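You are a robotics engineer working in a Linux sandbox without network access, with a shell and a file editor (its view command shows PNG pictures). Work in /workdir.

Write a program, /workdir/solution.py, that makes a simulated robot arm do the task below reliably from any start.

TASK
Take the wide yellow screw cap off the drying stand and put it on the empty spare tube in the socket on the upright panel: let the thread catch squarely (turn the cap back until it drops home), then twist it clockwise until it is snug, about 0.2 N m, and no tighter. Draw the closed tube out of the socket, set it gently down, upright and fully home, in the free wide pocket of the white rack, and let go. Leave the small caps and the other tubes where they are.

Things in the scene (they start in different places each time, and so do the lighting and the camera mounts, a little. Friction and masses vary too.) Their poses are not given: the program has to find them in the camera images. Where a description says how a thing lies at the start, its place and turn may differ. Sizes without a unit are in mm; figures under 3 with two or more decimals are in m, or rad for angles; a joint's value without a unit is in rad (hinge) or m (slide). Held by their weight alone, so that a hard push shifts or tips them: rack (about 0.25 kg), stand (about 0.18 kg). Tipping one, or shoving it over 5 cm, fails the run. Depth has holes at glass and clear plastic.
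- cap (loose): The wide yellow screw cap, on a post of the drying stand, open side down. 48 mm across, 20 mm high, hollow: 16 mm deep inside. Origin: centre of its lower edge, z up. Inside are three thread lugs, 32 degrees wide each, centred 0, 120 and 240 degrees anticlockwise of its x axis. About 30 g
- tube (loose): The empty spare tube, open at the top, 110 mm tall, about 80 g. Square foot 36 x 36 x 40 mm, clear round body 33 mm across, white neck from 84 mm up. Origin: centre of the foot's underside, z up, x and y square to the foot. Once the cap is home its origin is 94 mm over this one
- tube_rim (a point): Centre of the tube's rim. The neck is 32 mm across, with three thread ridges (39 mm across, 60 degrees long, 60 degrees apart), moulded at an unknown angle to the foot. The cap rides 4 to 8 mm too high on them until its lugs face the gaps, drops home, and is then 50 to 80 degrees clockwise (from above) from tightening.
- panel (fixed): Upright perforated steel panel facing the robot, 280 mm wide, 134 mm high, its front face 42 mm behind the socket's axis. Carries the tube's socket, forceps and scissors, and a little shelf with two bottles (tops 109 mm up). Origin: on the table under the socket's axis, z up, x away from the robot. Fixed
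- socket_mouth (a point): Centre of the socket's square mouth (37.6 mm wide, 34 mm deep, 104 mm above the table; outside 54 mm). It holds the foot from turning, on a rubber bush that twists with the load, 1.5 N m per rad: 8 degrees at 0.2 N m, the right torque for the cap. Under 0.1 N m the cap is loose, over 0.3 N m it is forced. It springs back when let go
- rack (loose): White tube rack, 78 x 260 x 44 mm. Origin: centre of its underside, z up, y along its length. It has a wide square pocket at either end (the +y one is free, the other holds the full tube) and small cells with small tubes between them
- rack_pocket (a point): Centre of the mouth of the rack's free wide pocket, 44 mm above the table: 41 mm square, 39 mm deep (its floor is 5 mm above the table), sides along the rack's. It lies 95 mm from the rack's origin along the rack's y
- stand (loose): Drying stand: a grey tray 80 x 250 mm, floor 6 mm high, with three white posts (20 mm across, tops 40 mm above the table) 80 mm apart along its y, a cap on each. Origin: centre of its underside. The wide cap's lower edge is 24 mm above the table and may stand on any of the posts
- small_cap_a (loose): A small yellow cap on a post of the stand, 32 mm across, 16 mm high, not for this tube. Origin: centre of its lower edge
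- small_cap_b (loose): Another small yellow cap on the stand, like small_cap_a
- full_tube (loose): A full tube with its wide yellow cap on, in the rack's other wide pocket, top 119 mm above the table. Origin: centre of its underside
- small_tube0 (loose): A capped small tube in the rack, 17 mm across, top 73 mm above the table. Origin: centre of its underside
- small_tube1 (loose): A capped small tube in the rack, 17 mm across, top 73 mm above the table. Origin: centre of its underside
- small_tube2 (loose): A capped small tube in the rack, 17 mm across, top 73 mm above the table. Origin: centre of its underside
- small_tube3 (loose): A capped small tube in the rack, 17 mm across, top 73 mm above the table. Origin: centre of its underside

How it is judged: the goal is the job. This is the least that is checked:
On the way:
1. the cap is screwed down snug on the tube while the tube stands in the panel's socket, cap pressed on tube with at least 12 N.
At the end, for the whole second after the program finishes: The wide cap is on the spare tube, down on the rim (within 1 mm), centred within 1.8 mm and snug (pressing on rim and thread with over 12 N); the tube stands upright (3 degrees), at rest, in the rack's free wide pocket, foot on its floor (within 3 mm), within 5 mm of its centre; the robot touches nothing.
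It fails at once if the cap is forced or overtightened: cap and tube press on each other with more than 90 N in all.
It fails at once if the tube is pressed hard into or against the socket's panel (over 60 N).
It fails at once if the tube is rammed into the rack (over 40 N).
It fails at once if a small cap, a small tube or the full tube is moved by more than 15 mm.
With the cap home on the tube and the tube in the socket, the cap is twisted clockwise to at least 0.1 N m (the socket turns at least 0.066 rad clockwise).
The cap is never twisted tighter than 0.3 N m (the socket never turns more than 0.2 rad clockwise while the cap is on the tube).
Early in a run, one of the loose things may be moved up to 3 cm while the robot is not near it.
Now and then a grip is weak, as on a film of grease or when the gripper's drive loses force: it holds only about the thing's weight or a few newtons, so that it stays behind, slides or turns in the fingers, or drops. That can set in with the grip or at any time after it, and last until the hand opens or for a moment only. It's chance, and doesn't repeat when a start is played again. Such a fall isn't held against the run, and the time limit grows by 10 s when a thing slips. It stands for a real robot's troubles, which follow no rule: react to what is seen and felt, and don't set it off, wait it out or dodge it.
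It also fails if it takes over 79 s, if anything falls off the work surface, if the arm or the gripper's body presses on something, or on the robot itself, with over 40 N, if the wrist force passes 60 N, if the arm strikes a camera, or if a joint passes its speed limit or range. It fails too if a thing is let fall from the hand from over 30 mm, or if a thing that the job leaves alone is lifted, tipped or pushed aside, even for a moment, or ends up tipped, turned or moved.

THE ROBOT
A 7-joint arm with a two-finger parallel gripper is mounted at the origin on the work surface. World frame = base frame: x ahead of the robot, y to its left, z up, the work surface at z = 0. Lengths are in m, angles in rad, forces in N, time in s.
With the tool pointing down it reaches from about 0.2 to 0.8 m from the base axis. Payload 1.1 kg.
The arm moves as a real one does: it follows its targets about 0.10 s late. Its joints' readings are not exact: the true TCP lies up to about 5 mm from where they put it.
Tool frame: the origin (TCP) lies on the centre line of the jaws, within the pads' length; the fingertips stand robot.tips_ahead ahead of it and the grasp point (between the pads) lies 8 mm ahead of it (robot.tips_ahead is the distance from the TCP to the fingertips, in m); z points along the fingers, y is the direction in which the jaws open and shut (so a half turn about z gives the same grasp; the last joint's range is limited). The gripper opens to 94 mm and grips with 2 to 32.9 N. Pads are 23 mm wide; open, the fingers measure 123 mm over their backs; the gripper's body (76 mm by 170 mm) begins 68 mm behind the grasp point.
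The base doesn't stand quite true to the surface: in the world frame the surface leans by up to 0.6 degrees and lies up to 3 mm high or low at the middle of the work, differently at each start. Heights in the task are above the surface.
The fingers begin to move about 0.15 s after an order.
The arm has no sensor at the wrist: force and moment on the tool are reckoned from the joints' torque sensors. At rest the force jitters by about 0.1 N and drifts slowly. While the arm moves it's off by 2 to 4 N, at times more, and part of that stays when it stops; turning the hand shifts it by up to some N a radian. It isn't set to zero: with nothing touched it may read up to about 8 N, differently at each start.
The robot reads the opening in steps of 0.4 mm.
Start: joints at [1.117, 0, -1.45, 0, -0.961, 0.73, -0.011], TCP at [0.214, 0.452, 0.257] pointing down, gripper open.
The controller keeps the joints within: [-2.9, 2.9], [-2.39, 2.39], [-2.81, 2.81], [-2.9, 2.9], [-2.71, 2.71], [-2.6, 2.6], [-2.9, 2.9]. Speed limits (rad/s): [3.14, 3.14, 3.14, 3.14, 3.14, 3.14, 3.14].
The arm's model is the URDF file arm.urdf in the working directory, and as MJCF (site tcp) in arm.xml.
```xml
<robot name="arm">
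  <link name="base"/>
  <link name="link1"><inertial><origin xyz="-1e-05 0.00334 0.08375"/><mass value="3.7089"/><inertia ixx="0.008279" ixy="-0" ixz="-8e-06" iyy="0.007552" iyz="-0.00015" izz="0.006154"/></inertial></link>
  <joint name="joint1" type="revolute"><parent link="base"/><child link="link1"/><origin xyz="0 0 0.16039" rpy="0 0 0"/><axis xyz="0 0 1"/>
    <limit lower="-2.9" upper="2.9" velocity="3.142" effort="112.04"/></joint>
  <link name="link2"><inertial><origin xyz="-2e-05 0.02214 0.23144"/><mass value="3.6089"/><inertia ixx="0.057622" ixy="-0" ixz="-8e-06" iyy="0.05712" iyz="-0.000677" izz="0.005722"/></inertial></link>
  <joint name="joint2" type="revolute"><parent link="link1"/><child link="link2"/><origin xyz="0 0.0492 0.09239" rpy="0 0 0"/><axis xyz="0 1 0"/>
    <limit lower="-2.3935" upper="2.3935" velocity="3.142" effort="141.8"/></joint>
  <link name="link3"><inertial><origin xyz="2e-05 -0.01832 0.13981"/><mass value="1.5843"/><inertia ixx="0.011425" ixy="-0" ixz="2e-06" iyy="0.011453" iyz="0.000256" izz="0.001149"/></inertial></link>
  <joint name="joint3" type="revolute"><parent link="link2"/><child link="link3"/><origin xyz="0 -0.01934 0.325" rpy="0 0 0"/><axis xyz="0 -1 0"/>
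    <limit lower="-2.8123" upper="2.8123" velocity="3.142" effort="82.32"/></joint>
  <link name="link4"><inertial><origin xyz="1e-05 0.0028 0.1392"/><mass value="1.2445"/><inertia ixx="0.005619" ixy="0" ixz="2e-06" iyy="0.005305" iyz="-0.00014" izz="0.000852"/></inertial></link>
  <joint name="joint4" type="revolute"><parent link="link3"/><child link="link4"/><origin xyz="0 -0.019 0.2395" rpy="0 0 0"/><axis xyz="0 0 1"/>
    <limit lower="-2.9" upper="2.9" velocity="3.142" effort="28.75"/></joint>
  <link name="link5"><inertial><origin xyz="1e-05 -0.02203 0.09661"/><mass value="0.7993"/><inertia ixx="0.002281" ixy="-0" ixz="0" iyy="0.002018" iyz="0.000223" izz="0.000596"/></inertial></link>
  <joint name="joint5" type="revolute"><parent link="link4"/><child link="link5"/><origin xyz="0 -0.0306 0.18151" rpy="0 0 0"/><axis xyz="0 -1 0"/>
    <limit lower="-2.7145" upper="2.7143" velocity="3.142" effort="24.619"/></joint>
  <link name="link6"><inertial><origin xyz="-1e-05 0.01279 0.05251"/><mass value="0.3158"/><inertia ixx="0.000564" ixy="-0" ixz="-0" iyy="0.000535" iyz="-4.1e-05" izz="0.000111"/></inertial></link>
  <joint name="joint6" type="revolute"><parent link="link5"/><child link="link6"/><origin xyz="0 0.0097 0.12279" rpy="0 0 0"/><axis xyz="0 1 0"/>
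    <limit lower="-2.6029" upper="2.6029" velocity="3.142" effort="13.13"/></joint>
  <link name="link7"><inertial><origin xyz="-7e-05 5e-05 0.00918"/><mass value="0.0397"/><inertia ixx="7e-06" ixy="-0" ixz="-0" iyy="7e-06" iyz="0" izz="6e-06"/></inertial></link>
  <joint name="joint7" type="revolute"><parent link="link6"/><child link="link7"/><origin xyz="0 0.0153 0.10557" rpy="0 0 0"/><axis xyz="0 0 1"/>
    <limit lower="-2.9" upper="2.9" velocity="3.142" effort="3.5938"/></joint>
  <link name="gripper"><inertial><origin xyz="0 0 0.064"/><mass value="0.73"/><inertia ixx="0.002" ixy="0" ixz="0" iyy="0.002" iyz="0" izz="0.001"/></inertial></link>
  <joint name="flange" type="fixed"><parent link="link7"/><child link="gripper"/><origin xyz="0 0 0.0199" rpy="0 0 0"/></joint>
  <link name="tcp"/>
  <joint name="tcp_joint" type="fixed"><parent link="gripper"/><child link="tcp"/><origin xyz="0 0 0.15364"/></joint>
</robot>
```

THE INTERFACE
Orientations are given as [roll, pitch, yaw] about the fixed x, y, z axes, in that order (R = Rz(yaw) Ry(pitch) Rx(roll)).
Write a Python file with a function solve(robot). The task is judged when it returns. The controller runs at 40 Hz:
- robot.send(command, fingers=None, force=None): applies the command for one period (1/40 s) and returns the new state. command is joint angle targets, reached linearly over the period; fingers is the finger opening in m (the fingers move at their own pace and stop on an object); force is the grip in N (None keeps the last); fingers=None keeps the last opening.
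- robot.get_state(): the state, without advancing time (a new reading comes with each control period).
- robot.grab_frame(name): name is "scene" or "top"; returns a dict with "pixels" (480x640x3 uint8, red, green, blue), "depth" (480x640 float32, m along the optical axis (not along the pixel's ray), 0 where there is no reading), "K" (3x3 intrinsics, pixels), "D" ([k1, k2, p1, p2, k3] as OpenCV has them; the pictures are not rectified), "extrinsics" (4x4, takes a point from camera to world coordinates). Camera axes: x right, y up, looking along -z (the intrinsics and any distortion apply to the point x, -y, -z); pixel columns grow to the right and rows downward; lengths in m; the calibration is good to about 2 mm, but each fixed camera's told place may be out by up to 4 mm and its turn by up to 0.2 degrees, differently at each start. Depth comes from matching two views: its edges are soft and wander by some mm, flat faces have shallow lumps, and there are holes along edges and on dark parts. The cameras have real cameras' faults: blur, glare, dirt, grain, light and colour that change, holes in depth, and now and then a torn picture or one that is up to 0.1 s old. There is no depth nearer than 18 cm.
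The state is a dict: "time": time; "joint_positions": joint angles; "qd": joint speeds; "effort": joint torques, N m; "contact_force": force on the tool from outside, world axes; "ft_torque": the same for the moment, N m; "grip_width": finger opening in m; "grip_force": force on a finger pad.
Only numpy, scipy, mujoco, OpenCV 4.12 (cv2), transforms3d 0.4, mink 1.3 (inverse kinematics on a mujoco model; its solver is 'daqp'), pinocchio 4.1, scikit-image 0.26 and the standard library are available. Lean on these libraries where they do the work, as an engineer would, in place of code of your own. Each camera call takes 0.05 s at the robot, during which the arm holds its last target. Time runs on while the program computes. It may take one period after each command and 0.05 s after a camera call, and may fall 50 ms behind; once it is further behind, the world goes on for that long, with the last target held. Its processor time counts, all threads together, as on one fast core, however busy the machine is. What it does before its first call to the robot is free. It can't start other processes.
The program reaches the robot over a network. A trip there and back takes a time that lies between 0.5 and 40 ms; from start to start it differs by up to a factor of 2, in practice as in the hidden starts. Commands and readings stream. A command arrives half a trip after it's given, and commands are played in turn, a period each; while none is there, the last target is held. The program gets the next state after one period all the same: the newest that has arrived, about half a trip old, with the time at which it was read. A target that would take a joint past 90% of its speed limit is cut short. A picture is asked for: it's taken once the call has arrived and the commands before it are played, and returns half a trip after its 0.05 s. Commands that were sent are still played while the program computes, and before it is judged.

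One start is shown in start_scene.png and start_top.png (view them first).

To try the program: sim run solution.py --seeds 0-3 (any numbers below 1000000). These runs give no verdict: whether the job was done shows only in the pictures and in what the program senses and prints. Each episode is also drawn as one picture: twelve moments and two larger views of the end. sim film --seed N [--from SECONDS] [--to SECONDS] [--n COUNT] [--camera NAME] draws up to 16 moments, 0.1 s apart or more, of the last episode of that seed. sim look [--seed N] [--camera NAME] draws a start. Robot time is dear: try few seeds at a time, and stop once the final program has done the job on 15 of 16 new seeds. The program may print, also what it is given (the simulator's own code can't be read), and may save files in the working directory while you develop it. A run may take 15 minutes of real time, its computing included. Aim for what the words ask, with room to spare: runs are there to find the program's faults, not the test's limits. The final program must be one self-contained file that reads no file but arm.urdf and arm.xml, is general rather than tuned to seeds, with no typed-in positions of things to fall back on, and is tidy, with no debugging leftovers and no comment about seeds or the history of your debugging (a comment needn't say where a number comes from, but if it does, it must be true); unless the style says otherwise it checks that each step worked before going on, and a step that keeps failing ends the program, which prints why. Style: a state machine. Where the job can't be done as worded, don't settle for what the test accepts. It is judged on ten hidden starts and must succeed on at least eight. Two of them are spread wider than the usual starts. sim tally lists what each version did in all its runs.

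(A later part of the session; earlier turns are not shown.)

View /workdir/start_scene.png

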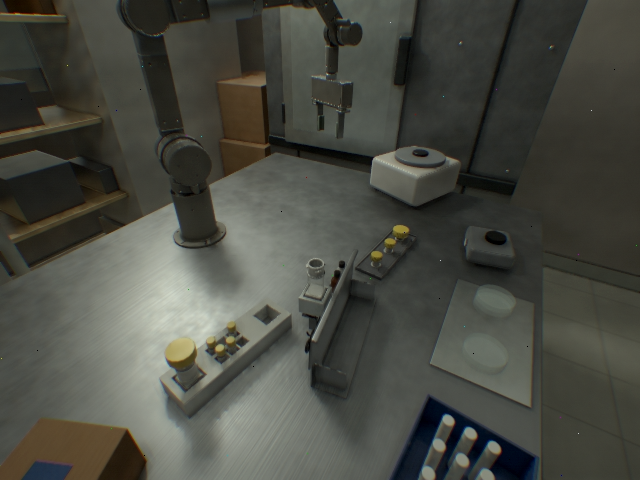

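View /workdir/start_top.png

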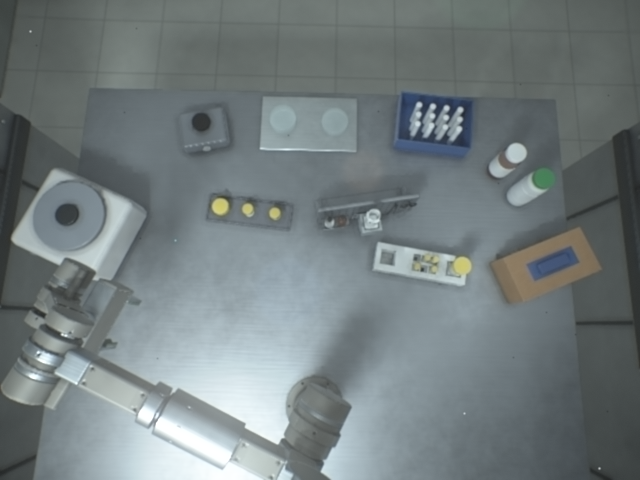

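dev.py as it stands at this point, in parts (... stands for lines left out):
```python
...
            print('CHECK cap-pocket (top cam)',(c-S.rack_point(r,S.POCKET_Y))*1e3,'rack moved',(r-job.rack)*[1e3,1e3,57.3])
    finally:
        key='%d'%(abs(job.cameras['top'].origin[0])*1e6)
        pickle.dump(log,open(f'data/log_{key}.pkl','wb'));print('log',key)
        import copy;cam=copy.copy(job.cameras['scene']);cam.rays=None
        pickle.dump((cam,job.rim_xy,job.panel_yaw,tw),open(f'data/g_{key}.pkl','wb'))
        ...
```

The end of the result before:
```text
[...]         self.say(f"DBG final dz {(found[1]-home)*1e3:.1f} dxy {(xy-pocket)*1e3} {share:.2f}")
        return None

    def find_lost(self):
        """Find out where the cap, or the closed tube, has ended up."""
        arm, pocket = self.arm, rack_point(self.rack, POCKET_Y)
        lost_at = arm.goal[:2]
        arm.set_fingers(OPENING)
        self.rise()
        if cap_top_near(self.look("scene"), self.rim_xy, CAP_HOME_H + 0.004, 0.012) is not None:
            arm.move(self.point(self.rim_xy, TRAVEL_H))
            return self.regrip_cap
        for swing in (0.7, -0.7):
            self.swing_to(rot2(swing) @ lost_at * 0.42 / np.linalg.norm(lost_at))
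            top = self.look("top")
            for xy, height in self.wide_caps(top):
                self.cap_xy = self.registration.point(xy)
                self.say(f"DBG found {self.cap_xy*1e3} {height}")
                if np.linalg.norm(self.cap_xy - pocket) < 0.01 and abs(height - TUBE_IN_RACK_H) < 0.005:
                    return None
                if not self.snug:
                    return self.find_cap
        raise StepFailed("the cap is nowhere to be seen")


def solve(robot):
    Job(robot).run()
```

```bash
cd /workdir; cp solution.py v1.py; python - <<'E'
from ed import *
e=Ed();rep,method=e.rep,e.method
# ---- perception
a=e.s.index("def fit_foot(");b=e.s.index("class SocketGauge:")
e.s=e.s[:a]+'''def foot_outline(sight, height):
    """The edges of an upright tube's foot that show from the direction `sight`, in the foot's frame."""
    lower = box_outline(FOOT_HALF, FOOT_HALF, height, 0.003)
    corners = sorted(FOOT_HALF * np.array([(1, 1), (1, -1), (-1, 1), (-1, -1)]), key=sight.dot)[1:]
    uprights = [(*corner, height + up, -sight[1], sight[0])
                for corner in corners for up in np.arange(0.003, FOOT_H, 0.002)]
    return np.vstack([box_outline(FOOT_HALF, FOOT_HALF, height + FOOT_H, 0.003),
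                      lower[lower[:, 3:] @ sight > 0], uprights])


def fit_foot_offset(view, xy, height, yaw):
    """How far from xy the foot of the hanging tube is, its underside being at a known height.

    Across the line of sight the colour edges tell best; along it they are weighed against the depth.
    """
    sight = view.camera.sight(xy) @ rot2(yaw)
    pose, share = fit_outline(view, view.rgb, foot_outline(sight, height), np.r_[xy, yaw], 0.005)
    sides = (view.points[abs(view.height - height - FOOT_H / 2) < FOOT_H / 2 - 0.004][:, :2] - xy) @ rot2(yaw)
    sides = sides[abs(sides).max(1) < FOOT_HALF + 0.009]
    if share < 0.6 or len(sides) < 30:
        return np.zeros(2)
    by_colour = (pose[:2] - xy) @ rot2(yaw)
    across = by_colour - sight * (by_colour @ sight)

    def gaps(along):
        rounded_half = FOOT_HALF - 0.0015  # depth shows so small a box slightly shrunk
        return ((sides - across - along * sight) * np.sign(sight)).max(1) - rounded_half

    by_depth = optimize.least_squares(gaps, [0.0], loss="cauchy", f_scale=0.0015, x_scale=0.001).x[0]
    print('DBG foot across',across*1e3,'along rgb %.1f depth %.1f'%(by_colour@sight*1e3,by_depth*1e3),share,len(sides))
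    return rot2(yaw) @ (across + sight * np.median([0, by_colour @ sight, by_depth]))


def find_lying_foot(view, cap_xy):
    """Centre of the foot of a closed tube that lies on the table with its cap at cap_xy, or None."""
    reach = CLOSED_TUBE_H - CAP_H / 2 - FOOT_H / 2
    face = np.mgrid[-3:4, -3:4].reshape(2, -1).T * 0.004 + [reach, 0]
    flanks = np.array([(reach + along, side * 0.03) for along in (-0.012, 0, 0.012) for side in (-1, 1)])
    angles = np.radians(np.arange(0, 360, 3))

    def heights(patch):
        xy = cap_xy + np.array([patch @ rot2(angle).T for angle in angles])
        return sample(view.height, view.camera.project(view.camera.at_height(xy, 2 * FOOT_HALF)))

    score = (abs(heights(face) - 2 * FOOT_HALF) < 0.006).mean(1) - (heights(flanks) > 0.028).mean(1)
    if score.max() < 0.55:
        return None
    rough = cap_xy + rot2(angles[score.argmax()]) @ [reach, 0]
    points = view.points[abs(view.height - 2 * FOOT_HALF) < 0.006][:, :2]
    return points[np.linalg.norm(points - rough, axis=1) < 0.028].mean(0).astype(float)


'''+e.s[b:]
rep('''    def fit_table(''','''    def sight(self, xy):
        """The level unit vector from xy towards the camera."""
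        return (self.origin[:2] - xy) / np.linalg.norm(self.origin[:2] - xy)

    def fit_table(''')
rep("@ (view.camera.origin[:2] - xy) > 0, 2]","@ view.camera.sight(xy) > 0, 2]")
rep('''def find_socket(''','''def neck_near(view, xy):
    """The xy of the points of an open tube's neck that are seen near xy."""
    neck = view.points[neck_points(view)][:, :2]
    return neck[np.linalg.norm(neck - xy, axis=1) < 0.035]


def find_socket(''')
rep("""    neck = view.points[neck_points(view)][:, :2]
    neck = neck[np.linalg.norm(neck - xy, axis=1) < 0.04]
""","""    neck = neck_near(view, xy)
""")
# ---- arm
rep("self.goal, R = self.pose_by_joints()","self.goal = self.position()")
rep("[-samples:])\n\n\n","[-samples:])\n\n")
rep("def set_fingers(self, opening):","def set_fingers(self, opening, force=GRIP_FORCE):")
rep("fingers=opening, force=GRIP_FORCE)","fingers=opening, force=force)")
rep('''        for u in np.linspace(0, 1, round(duration / PERIOD) + 1)[1:]:
            radius, angle, z, yaw = start + (end - start) * u ** 3 * (10 - 15 * u + 6 * u * u)
''','''        for radius, angle, z, yaw in start + np.outer(minimum_jerk(duration), end - start):
''')
rep('''def yaw_range(''','''def minimum_jerk(duration):
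    """The share of a smooth move that is done after each control period."""
    u = np.linspace(0, 1, round(duration / PERIOD) + 1)[1:]
    return u ** 3 * (10 - 15 * u + 6 * u * u)


def yaw_range(''')
rep("OPENING, GRIP_FORCE = 0.074, 30.0","OPENING, GRIP_FORCE, PIVOT_FORCE = 0.074, 30.0, 2.5\nGRASP_AHEAD = 0.008")
a=e.s.index("class Job:")
e.s=e.s[:a]+'''class Job:
    """The state machine. Each state is a method that returns the next state or raises StepFailed.

    survey > find_cap > approach_cap > take_cap > bring_cap > lower_cap > catch_thread > tighten
    > regrip_cap > draw_tube > bring_tube > insert_tube > let_go.
    A weak grip leads to a fresh one; a fall leads to find_lost and, if need be, stand_tube_up.
    """

    TRIES = 5

    def __init__(self, robot):
        self.robot, self.arm = robot, Arm(robot)
        self.cameras, self.registration, self.gauge = {}, None, None
        self.rim_xy = self.panel_yaw = self.rack = None
        self.cap_xy = self.cap_top = None   # where the cap was last seen at rest
        self.foot_xy = None                 # of a tube that lies on the table
        self.obstacles = np.empty((0, 3))   # x, y, height
        self.foot_yaw = None                # while the tube stands
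        self.foot_yaw_in_hand = None        # while it is carried: the foot's yaw less the hand's
        self.foot_offset = np.zeros(2)      # how far the carried foot hangs from under the cap
        self.push_zero = 0.0
        self.turned = 0.0                   # clockwise, since the cap dropped home
        self.snug = False

    def run(self):
        state, failures = self.survey, Counter()
        while state:
            self.say(state.__name__)
            try:
                state = state()
                continue
            except GripLost:
                failure = StepFailed("the cap slipped out of the fingers", self.find_lost)
            except StepFailed as error:
                failure = error
            self.say(f"{state.__name__} failed: {failure}")
            failures[state.__name__] += 1
            if failure.state is None or failures[state.__name__] >= self.TRIES:
                self.say(f"giving up: {failure}")
                return
            state = failure.state
        self.say("done")

    def say(self, text):
        print(f"{self.arm.state['time']:5.1f} s  {text}")

    # ---- geometry

    @property
    def pocket(self):
        return rack_point(self.rack, POCKET_Y)

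    def point(self, xy, height):
        return self.cameras["scene"].at_height(xy, height)

    def height_of(self, point):
        return point[2] - self.point(point[:2], 0)[2]

    def grip_height(self, cap_top):
        """The TCP's height with the pads square on an upright cap."""
        return max(cap_top - CAP_H - 0.006, 0.004) + self.robot.tips_ahead

    def hand_for_cap(self, xy, top):
        """Where the TCP must be for the held cap's top to be at xy and that height."""
        return self.point(xy, top) - pointing_down(self.arm.yaw) @ self.arm.cap_in_hand

    def held_cap(self):
        """Centre and top height of the held cap, going by the arm."""
        top = self.arm.position() + pointing_down(self.arm.yaw) @ self.arm.cap_in_hand
        return top[:2], self.height_of(top)

    def above_home(self):
        return self.held_cap()[1] - CAP_HOME_H

    def viewing_yaws(self, xy):
        """Yaws at which the scene camera sees two faces of the housing and between the fingers."""
        low, high = yaw_range(xy)
        sight = bearing(self.cameras["scene"].sight(xy))
        yaws = (sight + np.pi * np.arange(-3, 3)[:, None] + np.radians([-35, 35])).ravel()
        return yaws[(yaws > low) & (yaws < high)]

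    def viewing_yaw(self, xy, near):
        return min(self.viewing_yaws(xy), key=lambda yaw: abs(yaw - near))

    def working_yaw(self):
        """A viewing yaw at the socket from which the wrist has room to turn both ways."""
        least = yaw_range(self.rim_xy)[0] + np.radians(100)
        return min(yaw for yaw in self.viewing_yaws(self.rim_xy) if yaw > least)

    def search_pattern(self, xy, step):
        """Offsets to try: none, then along the scene camera's line of sight, where it sees worst, then the rest."""
        along = step * self.cameras["scene"].sight(xy)
        return [np.zeros(2)] + [rot2(angle) @ along for angle in np.radians([0, 180, 60, 240, 120, 300])]

    def clearance(self, xy, tcp_height, yaw):
        """How far, up to 20 mm, the open hand stays from the other things when it comes down at xy."""
        local = (self.obstacles[:, :2] - xy) @ pointing_down(yaw)[:2, :2]
        others = np.linalg.norm(local, axis=1) > CAP_R + 0.018
        housing = (0, 0), (0.024, 0.087), 0.06  # centre, half size, underside's height over the TCP
        bracket = (-0.04, 0), (0.02, 0.018), 0.055
        fingers = (0, 0), (0.013, OPENING / 2 + 0.016), -self.robot.tips_ahead
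        least = 0.02
        for centre, half, underside in (housing, bracket, fingers):
            tall = local[others & (self.obstacles[:, 2] > tcp_height + underside - 0.003)]
            least = np.linalg.norm(np.maximum(abs(tall - centre) - half, 0), axis=1).min(initial=least)
        return least

    def clearest_yaw(self, xy, tcp_height, yaws):
        """Of the yaws that the wrist allows, the one with room to spare that takes the least turning."""
        low, high = yaw_range(xy)
        return max((yaw for yaw in yaws if low < yaw < high),
                   key=lambda yaw: self.clearance(xy, tcp_height, yaw) - 0.002 * abs(yaw - self.arm.yaw))

    # ---- looking

    def look(self, name, count=4):
        frames = [self.robot.grab_frame(name) for _ in range(count)]
        if name not in self.cameras:
            self.cameras[name] = Camera(frames[0])
        return View(self.cameras[name], frames)

    def read_socket(self, count):
        return [self.gauge.read(self.robot.grab_frame("scene")) for _ in range(count)]

    def calibrate_hand(self):
        """Measure where the hand really is; returns the scene camera's view."""
        self.arm.settle()
        scene = self.look("scene", 5)
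        self.arm.step()
        self.arm.correct(fit_housing(scene, *self.arm.pose_by_joints(), self.arm.shift))
        self.say(f"DBG shift {self.arm.shift*1e3}")
        return scene

    def measure_cap_in_hand(self, scene):
        """Allow for a cap that was gripped off centre or has slid. The camera's word counts for less from afar."""
        xy, top = self.held_cap()
        found = cap_top_near(scene, xy, top, 0.025)
        if found is None:
            self.say("the held cap is hidden from the camera")
            return
        doubt = 0.003 * np.sum((scene.camera.origin - self.arm.position()) ** 2)
        slid = found[1] - top
        self.say(f"DBG held dz {slid*1e3:.1f} doubt {doubt*1e3:.1f}")
        slid *= slid ** 2 / (slid ** 2 + doubt ** 2)
        seen_xy, share = fit_cap(scene, xy, top + slid, reach=0.01)
        slip = np.r_[seen_xy - xy, slid] @ pointing_down(self.arm.yaw)
        self.say(f"DBG held tool {slip*1e3} {share:.2f}")
        sideways = 0.75 if share > 0.4 and not self.snug else 0.0  # under a tube it is the foot that is measured
        self.arm.cap_in_hand = self.arm.cap_in_hand + slip * [sideways, 0, 1]

    def measure_rack(self, top, scene):
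        """The rack's pose from whichever cameras see enough of it, or None."""
        pose, share = find_rack(top), 0.0
        if pose is not None:
            pose, share = fit_rack(top, pose)
        self.say(f"DBG rack share {share:.2f}")
        if share > 0.5:
            pose = self.registration.pose(pose)
            second, share = fit_rack(scene, pose, 0.003)
            return (pose + second) / 2 if share > 0.6 else pose
        pose = find_rack(scene)
        if pose is not None:
            pose, share = fit_rack(scene, pose, 0.008)
            if share > 0.6:
                return pose
        return None

    def update_rack(self, top, scene):
        """Keep the first, unobstructed measurement unless the rack has been moved since."""
        pose = self.measure_rack(top, scene)
        if pose is None:
            self.say("the rack is hidden: going by where it was last seen")
            return
        pose[2] -= np.pi * np.round((pose[2] - self.rack[2]) / np.pi)
        moved = np.linalg.norm(rack_point(pose, POCKET_Y) - self.pocket)
        self.say(f"DBG rack moved {moved*1e3:.1f}")
        if moved > 0.002 or abs(pose[2] - self.rack[2]) > 0.02:
            self.say(f"the rack has moved {1000 * moved:.0f} mm")
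            self.rack = pose

    def loose_yellow(self, top):
        """The yellow things in the top view other than the rack's own tubes: (xy, top height, width) of each."""
        def in_rack(xy, height, _):
            x, y = (self.registration.point(xy) - self.rack[:2]) @ rot2(self.rack[2])
            return (height > RACK_H + 0.008 and abs(x) < RACK_HALF[0] + 0.015
                    and -RACK_HALF[1] - 0.015 < y < POCKET_Y - 0.03)

        return [thing for thing in yellow_things(top) if not in_rack(*thing)]

    def locate_cap(self, top):
        """Note where the wide cap stands in the top view, and what is round it; says whether it was seen."""
        caps = [(xy, height) for xy, height, width in self.loose_yellow(top)
                if 0.038 < width < 0.06 and (height > CLOSED_TUBE_H - 0.01) == self.snug]
        if not caps:
            return False
        xy, height = min(caps, key=lambda cap: 0 if self.cap_xy is None else np.linalg.norm(cap[0] - self.cap_xy))
        if height < CAP_H - 0.005:
            raise StepFailed("the cap lies open side up, and the hand cannot turn it over")
        usual = min((CAP_H, CAP_ON_STAND_H, CLOSED_TUBE_H, TUBE_IN_RACK_H), key=lambda usual: abs(usual - height))
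        self.cap_top = usual if abs(usual - height) < (0.007 if usual == CAP_ON_STAND_H else 0.003) else height
        self.cap_xy = self.registration.point(fit_cap(top, xy, self.cap_top)[0])
        self.say(f"DBG cap at {self.cap_xy*1e3} {height*1e3:.1f}")
        self.note_obstacles(top)
        return True

    def note_obstacles(self, top):
        tall = top.bench & (top.height > 0.016) & (top.height < 0.2)
        self.obstacles = np.c_[self.registration.point(top.points[tall][:, :2]), top.height[tall]]

    # ---- moving

    def rise(self, height=TRAVEL_H):
        if self.height_of(self.arm.goal) < height - 0.003:
            self.arm.move_to_z(self.point(self.arm.goal[:2], height)[2])

    def grip(self, cap_top):
        """Close on an upright cap whose top is at that height; says whether it is held."""
        held = self.arm.grip_cap()
        self.arm.cap_in_hand = np.array([0, 0, self.height_of(self.arm.position()) - cap_top])
        return held

    def hover_and_calibrate(self, xy, top, yaw):
        """Come as low over a thing as leaves room to turn, calibrate there, and turn to yaw; returns the view."""
        viewing, height = self.viewing_yaw(xy, yaw), top + self.robot.tips_ahead + 0.025
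        while height < TRAVEL_H and min(self.clearance(xy, height, y) for y in np.linspace(viewing, yaw, 5)) < 0.012:
            height += 0.02
        self.arm.move(self.point(xy, TRAVEL_H), viewing)
        self.arm.move(self.point(xy, height))
        scene = self.calibrate_hand()
        self.arm.move(self.point(xy, height), yaw)
        return scene

    def come_down(self, xy, top, tcp_height):
        """Lower the open fingers round a thing; says whether they got there freely."""
        arm = self.arm
        arm.move(self.point(xy, top + self.robot.tips_ahead + 0.012))
        arm.wait(0.1)
        zero = arm.push(4)
        return not (arm.lower(self.point(xy, tcp_height + 0.008)[2], 0.04, 7, zero)
                    or arm.lower(self.point(xy, tcp_height)[2], 0.015, 7, zero))

    def follow_press(self, press):
        """The vertical step that keeps the cap pressed down with about `press` newtons."""
        speed = np.clip(0.003 * (self.arm.push() - self.push_zero - press), -0.02, 0.03)
        lead = self.arm.goal[2] - self.arm.position()[2]
        return np.clip(speed * PERIOD, -0.007 - lead, 0.005 - lead)

    def turn_until_socket_stirs(self, unloaded, may_turn):
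        """Quick clockwise steps, a frame after each; the readings are added to the unloaded ones."""
        while may_turn():
            self.arm.press(PRESS_DEPTH)
            self.arm.twist(-np.radians(2.7), 4)
            reading = self.read_socket(1)[0]
            stirred = self.gauge.change(reading, unloaded) > STIR_TWIST
            unloaded.append(reading)
            if stirred:
                return

    def creep_to_snug(self, unloaded, may_turn):
        """Small steps with a good look after each; returns False if the socket turns out to be slack."""
        arm, bite = self.arm, None
        while may_turn():
            arm.press(PRESS_DEPTH)
            arm.wait(0.12)
            reading = np.median(self.read_socket(4), 0)
            seen = self.gauge.change(reading, unloaded)
            self.say(f"DBG   creep {np.degrees(arm.yaw):.1f} {np.degrees(reading-np.median(unloaded,0))}")
            if seen < BITE_TWIST:
                unloaded.append(reading)
                bite = None
                if seen < STIR_TWIST:
                    return False
            else:
                bite = bite or (arm.yaw, seen)
            reckoned = bite[1] + SOCKET_SHARE * (bite[0] - arm.yaw) if bite else seen
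            to_go = SNUG_TWIST - max((seen + reckoned) / 2, max(seen, reckoned) - np.radians(1))
            if to_go < np.radians(0.35):
                return True
            arm.twist(-min(to_go / 0.8, np.radians(2.5)), 5)
        return False

    # ---- states

    def survey(self):
        """Find the tube, the rack and the cap, and tie the two cameras together."""
        top, scene = self.look("top", 5), self.look("scene", 5)
        socket, rack = find_socket(top), find_rack(top)
        if socket is None or rack is None:
            raise StepFailed("the tube or the rack is not in sight", self.survey)
        rim_in_top, self.rim_xy = fit_rim(top, socket[0]), fit_rim(scene, socket[0])
        if rim_in_top is None or self.rim_xy is None:
            raise StepFailed("the tube's rim is not in sight", self.survey)

        pairs, offset = [(rim_in_top, self.rim_xy)], self.rim_xy - rim_in_top
        rack, _ = fit_rack(top, rack)
        rack_in_scene, share = fit_rack(scene, rack + np.r_[offset, 0], 0.006)
        if share > 0.6:
            pairs += [(rack_point(rack, y), rack_point(rack_in_scene, y)) for y in (POCKET_Y, -POCKET_Y)]
        for xy, height, width in yellow_things(top):
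            if abs(height - CAP_ON_STAND_H) < 0.008 and 0.024 < width < 0.06:
                size = (CAP_R, CAP_H) if width > 0.038 else (SMALL_CAP_R, SMALL_CAP_H)
                in_top, _ = fit_cap(top, xy, CAP_ON_STAND_H, *size)
                in_scene, share = fit_cap(scene, in_top + offset, CAP_ON_STAND_H, *size)
                if share > 0.8:
                    pairs.append((in_top, in_scene))
        self.registration = Registration(*zip(*pairs))
        self.say(f"DBG reg {[((self.registration.point(a)-b)*1e3).round(1).tolist() for a,b in pairs]}")

        self.panel_yaw = self.registration.pose(np.r_[socket])[2]
        self.gauge = SocketGauge(scene, self.rim_xy, self.panel_yaw)
        self.rack = self.measure_rack(top, scene)
        if self.rack is None or not self.locate_cap(top):
            raise StepFailed("the rack or the wide cap is not in sight", self.survey)
        return self.find_cap

    def find_cap(self):
        """Look at the cap again from close by, with the arm to one side of the top camera's line of sight."""
        side = bearing(self.cap_xy)
        vantage = rot2(np.copysign(np.clip(0.75 - abs(side), 0, 0.25), side)) @ self.cap_xy
        self.rise()
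        self.arm.step(fingers=OPENING)
        self.arm.move(self.point(vantage, TRAVEL_H), self.viewing_yaw(self.cap_xy, yaw_range(self.cap_xy).mean()))
        self.arm.wait(0.1)
        if not self.locate_cap(self.look("top")):
            raise StepFailed("the wide cap is not in sight", self.find_lost)
        return self.approach_cap

    def approach_cap(self):
        """Centre the open hand on the cap and come down round it."""
        xy, top = self.cap_xy, self.cap_top
        yaw = self.clearest_yaw(xy, self.grip_height(top), self.arm.yaw + np.radians(np.arange(-180, 180, 10)))
        self.say(f"DBG clearance {self.clearance(xy, self.grip_height(top), yaw)} turn {yaw-self.arm.yaw}")
        if self.clearance(xy, self.grip_height(top), yaw) == 0:
            raise StepFailed("there is no room for the hand round the cap", self.find_cap)
        scene = self.hover_and_calibrate(xy, top, yaw)
        found = cap_top_near(scene, xy, top, 0.02)
        if found is not None:
            seen_xy, share = fit_cap(scene, found[0], top, reach=0.012)
            self.say(f"DBG cap S-T {(seen_xy-xy)*1e3} {share:.2f} {found[1]*1e3:.1f}")
            if share > 0.6 and np.linalg.norm(seen_xy - xy) > 0.008:
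                raise StepFailed("the cap has been moved", self.find_cap)
        if self.snug:
            outline = foot_outline(scene.camera.sight(xy) @ rot2(self.foot_yaw), top - CLOSED_TUBE_H)
            pose, share = fit_outline(scene, scene.rgb, outline, np.r_[xy, self.foot_yaw], 0.003, turn=0.35)
            self.say(f"DBG foot yaw {np.degrees([self.foot_yaw,pose[2]])} {share}")
            self.foot_yaw = pose[2] if share > 0.7 and self.foot_xy is None else self.foot_yaw
        if not self.come_down(xy, top, self.grip_height(top)):
            raise StepFailed("the fingers met something on the way down", self.find_cap)
        return self.take_cap

    def take_cap(self):
        """Grip the cap and lift it off what it rests on; a snug cap brings its tube along."""
        arm = self.arm
        if not self.grip(self.cap_top):
            arm.set_fingers(OPENING)
            raise StepFailed("the fingers did not close on the cap", self.find_cap)
        if not arm.lift_out(0.014, 0.05):
            arm.set_fingers(OPENING)
            arm.move_to_z(arm.goal[2] + 0.008)
            arm.ease_down(self.point(self.cap_xy, self.grip_height(self.cap_top)))
            raise StepFailed("the grip on the cap is weak", self.take_cap)
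        if self.snug:
            self.foot_yaw_in_hand = self.foot_yaw - arm.yaw
            return self.bring_tube
        return self.bring_cap

    def bring_cap(self):
        """Carry the cap to just over the tube's rim."""
        self.rise()
        self.arm.move(self.point(self.rim_xy, TRAVEL_H), self.working_yaw())
        self.arm.move(self.hand_for_cap(self.rim_xy, RIM_H + CAP_H + 0.018))
        self.measure_cap_in_hand(self.calibrate_hand())
        self.arm.move(self.hand_for_cap(self.rim_xy, RIM_H + CAP_H + 0.006))
        return self.lower_cap

    def lower_cap(self):
        """Lower the cap over the neck until it rests on the thread, or is home."""
        arm = self.arm
        for offset in self.search_pattern(self.rim_xy, 0.0025):
            arm.move(self.hand_for_cap(self.rim_xy + offset, RIM_H + CAP_H + 0.003))
            arm.wait(0.15)
            self.push_zero = arm.push(6)
            arm.lower(self.hand_for_cap(self.rim_xy, CAP_HOME_H - 0.004)[2], 0.012, 4, self.push_zero)
            arm.wait(0.3)
            self.say(f"DBG rest {self.above_home()*1e3:.1f}")
            if self.above_home() < 0.0105:
                return self.catch_thread
            self.say("the cap is standing on the rim: trying beside it")
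            arm.move_to_z(arm.position()[2] + 0.006)
        raise StepFailed("the cap does not go over the neck", self.bring_cap)

    def catch_thread(self):
        """Press lightly and turn the cap back until it drops home."""
        arm = self.arm
        last_yaw = min(yaw_range(self.rim_xy)[1], arm.yaw + np.radians(150))
        first = highest = self.above_home()
        unloaded, looked_at = self.read_socket(3), arm.yaw
        while self.above_home() > max(0.002, highest - 0.005):
            if arm.grip_is_weak():
                raise StepFailed("the grip on the cap is weak", self.regrip_cap)
            if arm.yaw > last_yaw:
                raise StepFailed("the cap did not drop home", self.regrip_cap)
            riding = arm.push() - self.push_zero > 2.5
            arm.twist(np.radians(25 if riding else 4) * PERIOD, rise=self.follow_press(6))
            highest = max(highest, self.above_home())
            # A cap that was home after all does not climb: its lugs meet the ridges' ends and wind the socket back.
            if highest < min(first + 0.001, 0.0045) and arm.yaw > looked_at + np.radians(4):
                looked_at = arm.yaw
                back=self.gauge.change(self.read_socket(1)[0], unloaded);self.say(f"DBG back {np.degrees(back):.1f}")
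                if back < -SNUG_TWIST:
                    raise StepFailed("the cap will not turn back", self.regrip_cap)
        arm.lower(self.hand_for_cap(self.rim_xy, CAP_HOME_H - 0.004)[2], 0.012, 3, self.push_zero)
        self.say(f"DBG home {self.above_home()*1e3:.1f} from {highest*1e3:.1f}")
        if not -0.002 < self.above_home() < 0.003:
            raise StepFailed("the cap has slid in the fingers or caught halfway", self.regrip_cap)
        self.turned = 0.0
        return self.tighten

    def tighten(self):
        """Twist clockwise until the socket has yielded by the snug angle, and let go.

        The felt torque drifts by as much as the snug torque while the arm moves, so the camera is the
        gauge, with the hand's own turn since the thread bit as a second opinion. The socket's spring
        back as the fingers open then confirms that the load was real.
        """
        arm, start = self.arm, self.arm.yaw
        last_yaw = max(yaw_range(self.rim_xy)[0], start - np.radians(115))

        def may_turn():
            return arm.yaw > last_yaw and not arm.grip_is_weak() and self.above_home() > -0.004

        unloaded = deque(self.read_socket(5), maxlen=12)
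        while may_turn():
            self.turn_until_socket_stirs(unloaded, may_turn)
            if self.creep_to_snug(unloaded, may_turn):
                break
        self.turned += start - arm.yaw

        arm.wait(0.15)
        loaded = np.median(self.read_socket(4), 0)
        arm.set_fingers(OPENING)
        torque, sprung_back = (SOCKET_STIFFNESS * self.gauge.change(loaded, without_load)
                               for without_load in (unloaded, self.read_socket(4)))
        self.say(f"turned {np.degrees(start - arm.yaw):.0f} degrees to {torque:.2f} N m "
                 f"({sprung_back:.2f} N m by the socket's spring back)")
        if min(torque, sprung_back) < 0.55 * SNUG_TORQUE or torque + sprung_back < 1.5 * SNUG_TORQUE:
            raise StepFailed("the cap is not snug yet", self.regrip_cap)
        if self.turned < np.radians(40):
            self.turned = np.inf  # if it binds again from a fresh, square grip, it is truly tight
            raise StepFailed("the cap bound so early that it may be cross-threaded", self.regrip_cap)
        self.snug = True
        return self.regrip_cap

    def regrip_cap(self):
        """Let go of the cap on the tube, see how high it sits, and take a fresh, centred grip."""
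        arm = self.arm
        arm.press(0)
        if arm.state["grip_width"] < OPENING - 0.005:
            arm.set_fingers(OPENING)
        yaw = self.viewing_yaw(self.rim_xy, arm.yaw) if self.snug else self.working_yaw()
        arm.move(self.point(self.rim_xy, self.grip_height(CAP_HOME_H) + 0.018), yaw)
        scene = self.calibrate_hand()
        found = cap_top_near(scene, self.rim_xy, CAP_HOME_H + 0.005, 0.02)
        if found is None:
            raise StepFailed("the cap is not on the tube", self.find_lost)
        home = found[1] < CAP_HOME_H + 0.0028
        self.say(f"DBG cap on tube dz {(found[1]-CAP_HOME_H)*1e3:.1f}")
        self.snug = self.snug and home
        if self.snug:
            self.update_rack(self.look("top"), scene)
        top = CAP_HOME_H if home else found[1]
        arm.ease_down(self.point(self.rim_xy, self.grip_height(top)))
        self.push_zero = arm.push(6)
        if not self.grip(top):
            raise StepFailed("the fingers did not close on the cap", self.regrip_cap)
        if self.snug:
            return self.draw_tube
        return self.tighten if home else self.catch_thread

    def draw_tube(self):
        """Lift the closed tube straight out of the socket."""
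        self.foot_yaw_in_hand = self.panel_yaw - self.arm.yaw
        if not self.arm.lift_out(0.028, 0.04):
            raise StepFailed("the tube does not come with the hand", self.regrip_cap)
        return self.bring_tube

    def bring_tube(self):
        """Carry the tube over the free pocket, square to it, and see where its foot hangs."""
        arm = self.arm
        square = self.rack[2] - self.foot_yaw_in_hand + np.pi / 2 * np.arange(-12, 12)
        yaw = self.clearest_yaw(self.pocket, self.grip_height(TUBE_IN_RACK_H), square)
        self.rise(PANEL_H + CLOSED_TUBE_H + arm.cap_in_hand[2] + 0.015)
        arm.move(np.r_[self.pocket, arm.goal[2]], yaw)
        arm.move(self.hand_for_cap(self.pocket, RACK_H + CLOSED_TUBE_H + 0.035))
        scene = self.calibrate_hand()
        if len(neck_near(scene, self.rim_xy)) > 80:
            self.snug = False
            raise StepFailed("the cap came away without the tube", self.bring_cap)
        self.measure_cap_in_hand(scene)
        xy, top = self.held_cap()
        self.foot_offset = fit_foot_offset(scene, xy, top - CLOSED_TUBE_H, self.rack[2])
        return self.insert_tube

    def insert_tube(self):
        """Lower the foot into the pocket until it stands on the floor."""
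        arm = self.arm

        def hand(foot_height, offset=0.0):
            return self.hand_for_cap(self.pocket + offset - self.foot_offset, foot_height + CLOSED_TUBE_H)

        for offset in self.search_pattern(self.pocket, 0.003):
            arm.move(hand(RACK_H + 0.008, offset))
            arm.wait(0.1)
            zero = arm.push(6)
            if not arm.lower(hand(RACK_H - 0.006)[2], 0.012, 3.5, zero):
                break
            self.say("the foot met the pocket's edge: trying beside it")
            arm.move_to_z(arm.position()[2] + 0.008)
        else:
            self.rise(PANEL_H + CLOSED_TUBE_H)
            self.update_rack(self.look("top"), self.look("scene"))
            raise StepFailed("the foot does not go into the pocket", self.bring_tube)

        if not arm.lower(hand(POCKET_FLOOR_H + 0.008)[2], 0.025, 6, zero):
            arm.lower(hand(POCKET_FLOOR_H - 0.005)[2], 0.008, 3, arm.push(8))
        self.say(f"DBG foot {(self.held_cap()[1]-TUBE_IN_RACK_H)*1e3:.1f}")
        found = cap_top_near(self.look("scene"), self.pocket, TUBE_IN_RACK_H + 0.015, 0.035)
        if found is not None and found[1] > self.held_cap()[1] + 0.015:
            arm.cap_in_hand[2] -= found[1] - self.held_cap()[1]
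            raise StepFailed("the tube has slid up in the fingers", self.bring_tube)
        if min(self.held_cap()[1], np.inf if found is None else found[1]) > TUBE_IN_RACK_H + 0.005:
            arm.move_to_z(hand(RACK_H + 0.008)[2], speed=0.05)
            raise StepFailed("the foot stuck above the pocket's floor", self.bring_tube)
        return self.let_go

    def let_go(self):
        """Open, back off, and see that the tube stands home in the pocket."""
        self.arm.press(0)
        self.arm.set_fingers(OPENING)
        self.rise(0.2)
        found = cap_top_near(self.look("scene"), self.pocket, TUBE_IN_RACK_H, 0.02)
        if found is None or abs(found[1] - TUBE_IN_RACK_H) > 0.005:
            raise StepFailed("the tube is not seen home in the pocket", self.find_lost)
        self.say(f"DBG final dz {(found[1]-TUBE_IN_RACK_H)*1e3:.1f}")
        return None

    def find_lost(self):
        """Find out where the cap, or the closed tube, has ended up."""
        arm, self.cap_xy, self.foot_xy = self.arm, self.arm.goal[:2], None
        if self.snug:
            self.foot_yaw = arm.yaw + self.foot_yaw_in_hand
        arm.set_fingers(OPENING)
        self.rise()
        scene = self.look("scene")
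        if cap_top_near(scene, self.rim_xy, CAP_HOME_H + 0.004, 0.012) is not None:
            arm.move(self.point(self.rim_xy, TRAVEL_H), self.working_yaw())
            return self.regrip_cap

        side = bearing(self.cap_xy)
        for swing in np.copysign(1, side) * np.array([min(abs(side) - 0.9, -0.6), 1.15]):
            aside = rot2(swing) @ [0.4, 0]
            arm.move(self.point(aside, TRAVEL_H), yaw_range(aside).mean())
            arm.wait(0.1)
            top = self.look("top")
            self.update_rack(top, scene)
            if self.locate_cap(top):
                in_pocket = np.linalg.norm(self.cap_xy - self.pocket) < 0.008 and self.cap_top < TUBE_IN_RACK_H + 0.005
                return None if self.snug and in_pocket else self.approach_cap
            for xy, height, _ in self.loose_yellow(top) if self.snug else []:
                foot = find_lying_foot(top, xy) if abs(height - 2 * CAP_R) < 0.009 else None
                self.say(f"DBG lying? {xy*1e3} {height*1e3:.0f} {foot}")
                if foot is not None:
                    self.cap_xy, self.foot_xy = self.registration.point(np.array([xy, foot]))
                    self.note_obstacles(top)
                    return self.stand_tube_up
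        raise StepFailed("the cap is nowhere to be seen in a pose that the hand can take it from")

    def stand_tube_up(self):
        """Hold the fallen tube's cap so lightly that it pivots, and swing it up over the edge of its foot."""
        arm = self.arm
        self.foot_yaw = bearing(self.foot_xy - self.cap_xy)
        along = rot2(self.foot_yaw)[:, 0]
        length, tcp_height = CLOSED_TUBE_H - CAP_H / 2, CAP_R + GRASP_AHEAD
        cap = (self.cap_xy + self.foot_xy - along * (length - FOOT_H / 2)) / 2
        yaw = self.clearest_yaw(cap, tcp_height, self.foot_yaw + np.pi * np.arange(-3, 3))
        radius = np.hypot(length, FOOT_HALF)
        start, end = np.arcsin(CAP_R / radius), np.pi / 2 + np.arcsin(FOOT_HALF / radius)
        edge = cap + along * radius * np.cos(start)
        angles = start + (end - start) * minimum_jerk(3.0)
        path = self.point(edge - np.outer(radius * np.cos(angles), along), (radius - 0.002) * np.sin(angles) + GRASP_AHEAD)
        if min(self.clearance(point[:2], self.height_of(point), yaw) for point in path[::10]) == 0:
            raise StepFailed("the tube lies where there is no room for the hand")

        self.hover_and_calibrate(cap, 2 * CAP_R, yaw)
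        if not self.come_down(cap, 2 * CAP_R, tcp_height):
            raise StepFailed("the fingers met something on the way down", self.find_lost)
        arm.set_fingers(0.0, PIVOT_FORCE)
        zero = arm.push(6)
        for point in path:
            if abs(arm.push() - zero) > 15:
                raise StepFailed("the tube is caught on something", self.find_lost)
            arm.step(point - arm.goal)
        arm.wait(0.3)
        arm.set_fingers(OPENING)
        self.cap_xy = edge + along * FOOT_HALF
        return self.find_cap


def solve(robot):
    Job(robot).run()
'''
rep("TRAVEL_H = 0.235\n","STIR_TWIST, BITE_TWIST = np.radians(1.5), np.radians(2.5)  # the socket may be loaded; it surely is\nPRESS_DEPTH = 0.0013  # makes about 7 N\nTRAVEL_H = 0.235\n")
rep("""    def actual_yaw(self):
        return self.yaw + np.angle(np.exp(1j * (bearing(self.pose_by_joints()[1][:, 0]) - self.yaw)))

""","")
e.save()
E
cat > dev.py <<'E'
import sys,pickle,os,numpy as np
sys.path.insert(0,'/workdir')
import solution as S
np.set_printoptions(precision=1,suppress=True)
def solve(robot,hook=None):
    job=S.Job(robot);arm=job.arm;log=[];tag=['',0];step=arm.step;say=job.say;look=job.look;shots=[]
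    def st(*a,**k):
        if hook: k=hook(job,tag,k)
        try: step(*a,**k)
        finally: log.append(dict(arm.state,cmd=arm.goal.copy(),cyaw=arm.yaw,p=arm.position(),yaw=S.bearing(arm.pose_by_joints()[1][:,0]),tag=tag[0]))
    def sy(t):
        if ' ' not in t: tag[:]=t,arm.state['time']
        say(t)
    def lk(name,*a):
        v=look(name,*a)
        if tag[0] in('find_lost','find_cap') and name=='top': shots.append(v)
        return v
    arm.step=st;job.say=sy;job.look=lk
    try: job.run()
    finally:
        key='%d'%(abs(job.cameras['top'].origin[0])*1e6)
        pickle.dump(log,open(f'data/log_{key}.pkl','wb'));print('log',key)
        g=[l['grip_force'] for l in log];print('WEAK',[(round(log[i]['time'],1),round(g[i+6],1),log[i]['tag']) for i in range(1,len(g)-8) if g[i-1]>=25.5>g[i] and g[i+6]>.3])
        if hook: pickle.dump(shots[-1],open(f'data/v_{key}.pkl','wb'))
E
cat > drop.py <<'E'
import sys;sys.path.insert(0,'/workdir')
import dev
state,delay=open('drop.txt').read().split();n=[0]
def hook(job,tag,k):
    if n[0]==0 and tag[0]==state and job.arm.state['time']-tag[1]>float(delay): n[0]=1;print('FORCED DROP');return dict(fingers=.052)
    if n[0]:
        n[0]+=1
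        if n[0]==9: return dict(fingers=0.)
    return k
def solve(robot): dev.solve(robot,hook)
E
echo bring_tube 1.5 > drop.txt; sim run drop.py --seeds 20
```

```text
seed 20: stopped at 79.00 s: out of time (79.0 s, 0.15 s of it while the program computed)
  peaks (forces smoothed over 0.04 s; joint_speed as a share of its limit): {'wrist_N': 15.27, 'joint_speed': 0.65}
  printed:
      0.0 s  survey
      0.0 s  DBG reg [[0.4, -1.0], [-0.1, 0.1], [0.1, 0.4], [0.3, 0.4], [-0.3, 0.3], [-0.4, -0.5]]
      0.0 s  DBG rack share 0.94
      0.0 s  DBG cap at [413.7 238. ] 44.1
      0.0 s  find_cap
      2.0 s  DBG cap at [413.5 238. ] 44.4
      2.0 s  approach_cap
      2.0 s  DBG clearance 0.02 turn -0.34906585039886573
      4.5 s  DBG shift [ 1.6 -5.7 -0.4]
      5.2 s  DBG cap S-T [0.7 0.6] 1.00 43.1
      7.0 s  take_cap
      8.4 s  bring_cap
     11.9 s  DBG shift [-1.7 -5.3 -0.1]
     11.9 s  DBG held dz 0.1 doubt 1.5
     11.9 s  DBG held tool [-3.2 -1.1 -0. ] 0.81
     12.3 s  lower_cap
     14.5 s  DBG rest 5.4
     14.5 s  catch_thread
     17.1 s  DBG home -0.4 from 6.7
     17.1 s  tighten
     20.2 s  DBG   creep -211.4 [1.4 1.6 1.1]
     21.0 s  DBG   creep -216.8 [1.  1.  0.7]
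     23.0 s  DBG   creep -241.1 [4.  3.9 0.6]
     23.6 s  DBG   creep -243.6 [5.3 4.5 2.1]
     24.2 s  DBG   creep -246.1 [7.1 5.6 4.2]
     24.8 s  DBG   creep -247.7 [8.  6.6 5.8]
     26.1 s  turned 74 degrees to 0.17 N m (0.23 N m by the socket's spring back)
     26.1 s  regrip_cap
     28.5 s  DBG shift [-1.7 -5.7  0.3]
     28.5 s  DBG cap on tube dz -0.0
     28.5 s  DBG rack share 0.94
     28.5 s  DBG rack moved 0.1
     30.2 s  draw_tube
     31.4 s  bring_tube
    FORCED DROP
     33.4 s  bring_tube failed: the cap slipped out of the fingers
     33.4 s  find_lost
     36.6 s  DBG rack share 0.94
     36.6 s  DBG rack moved 0.2
     36.6 s  DBG lying? [ 551.3 -183.5] 44 [ 0.5 -0.2]
     36.6 s  stand_tube_up
     40.3 s  DBG shift [-1.  -5.2  0.7]
     47.7 s  find_cap
     51.2 s  DBG cap at [ 435.5 -258.3] 113.9
     51.2 s  approach_cap
     51.2 s  DBG clearance 0.02 turn 0.34906585039886595
     53.6 s  DBG shift [-2.5 -4.   0.1]
     54.2 s  DBG cap S-T [ 0.3 -0. ] 1.00 114.0
     54.2 s  DBG foot yaw [-148.1 -150.9] 0.9186991869918699
     56.0 s  take_cap
     57.3 s  bring_tube
     60.3 s  DBG shift [-2.4 -4.2 -0.5]
     60.3 s  DBG held dz 0.1 doubt 1.4
     60.3 s  DBG held tool [ 0.6  0.2 -0. ] 0.83
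    DBG foot across [1.4 1. ] along rgb 1.2 depth 1.9 1.0 227
     60.3 s  insert_tube
     61.8 s  the foot met the pocket's edge: trying beside it
     63.6 s  the foot met the pocket's edge: trying beside it
     65.5 s  the foot met the pocket's edge: trying beside it
     67.3 s  the foot met the pocket's edge: trying beside it
     69.2 s  the foot met the pocket's edge: trying beside it
     71.2 s  the foot met the pocket's edge: trying beside it
     73.0 s  the foot met the pocket's edge: trying beside it
     74.2 s  DBG rack share 0.00
     74.2 s  DBG rack moved 0.7
     74.2 s  insert_tube failed: the foot does not go into the pocket
     74.2 s  bring_tube
     77.2 s  DBG shift [-2.4 -4.3 -0.3]
     77.2 s  DBG held dz -0.5 doubt 1.4
     77.2 s  DBG held tool [0.5 0.3 0. ] 0.88
    DBG foot across [1.6 1.1] along rgb 1.3 depth 1.8 1.0 224
     77.2 s  insert_tube
     78.7 s  the foot met the pocket's edge: trying beside it
    log 224592
    WEAK []
seed 20 drawn, picture: /workdir/pics/film_58_20.png
1 run
```

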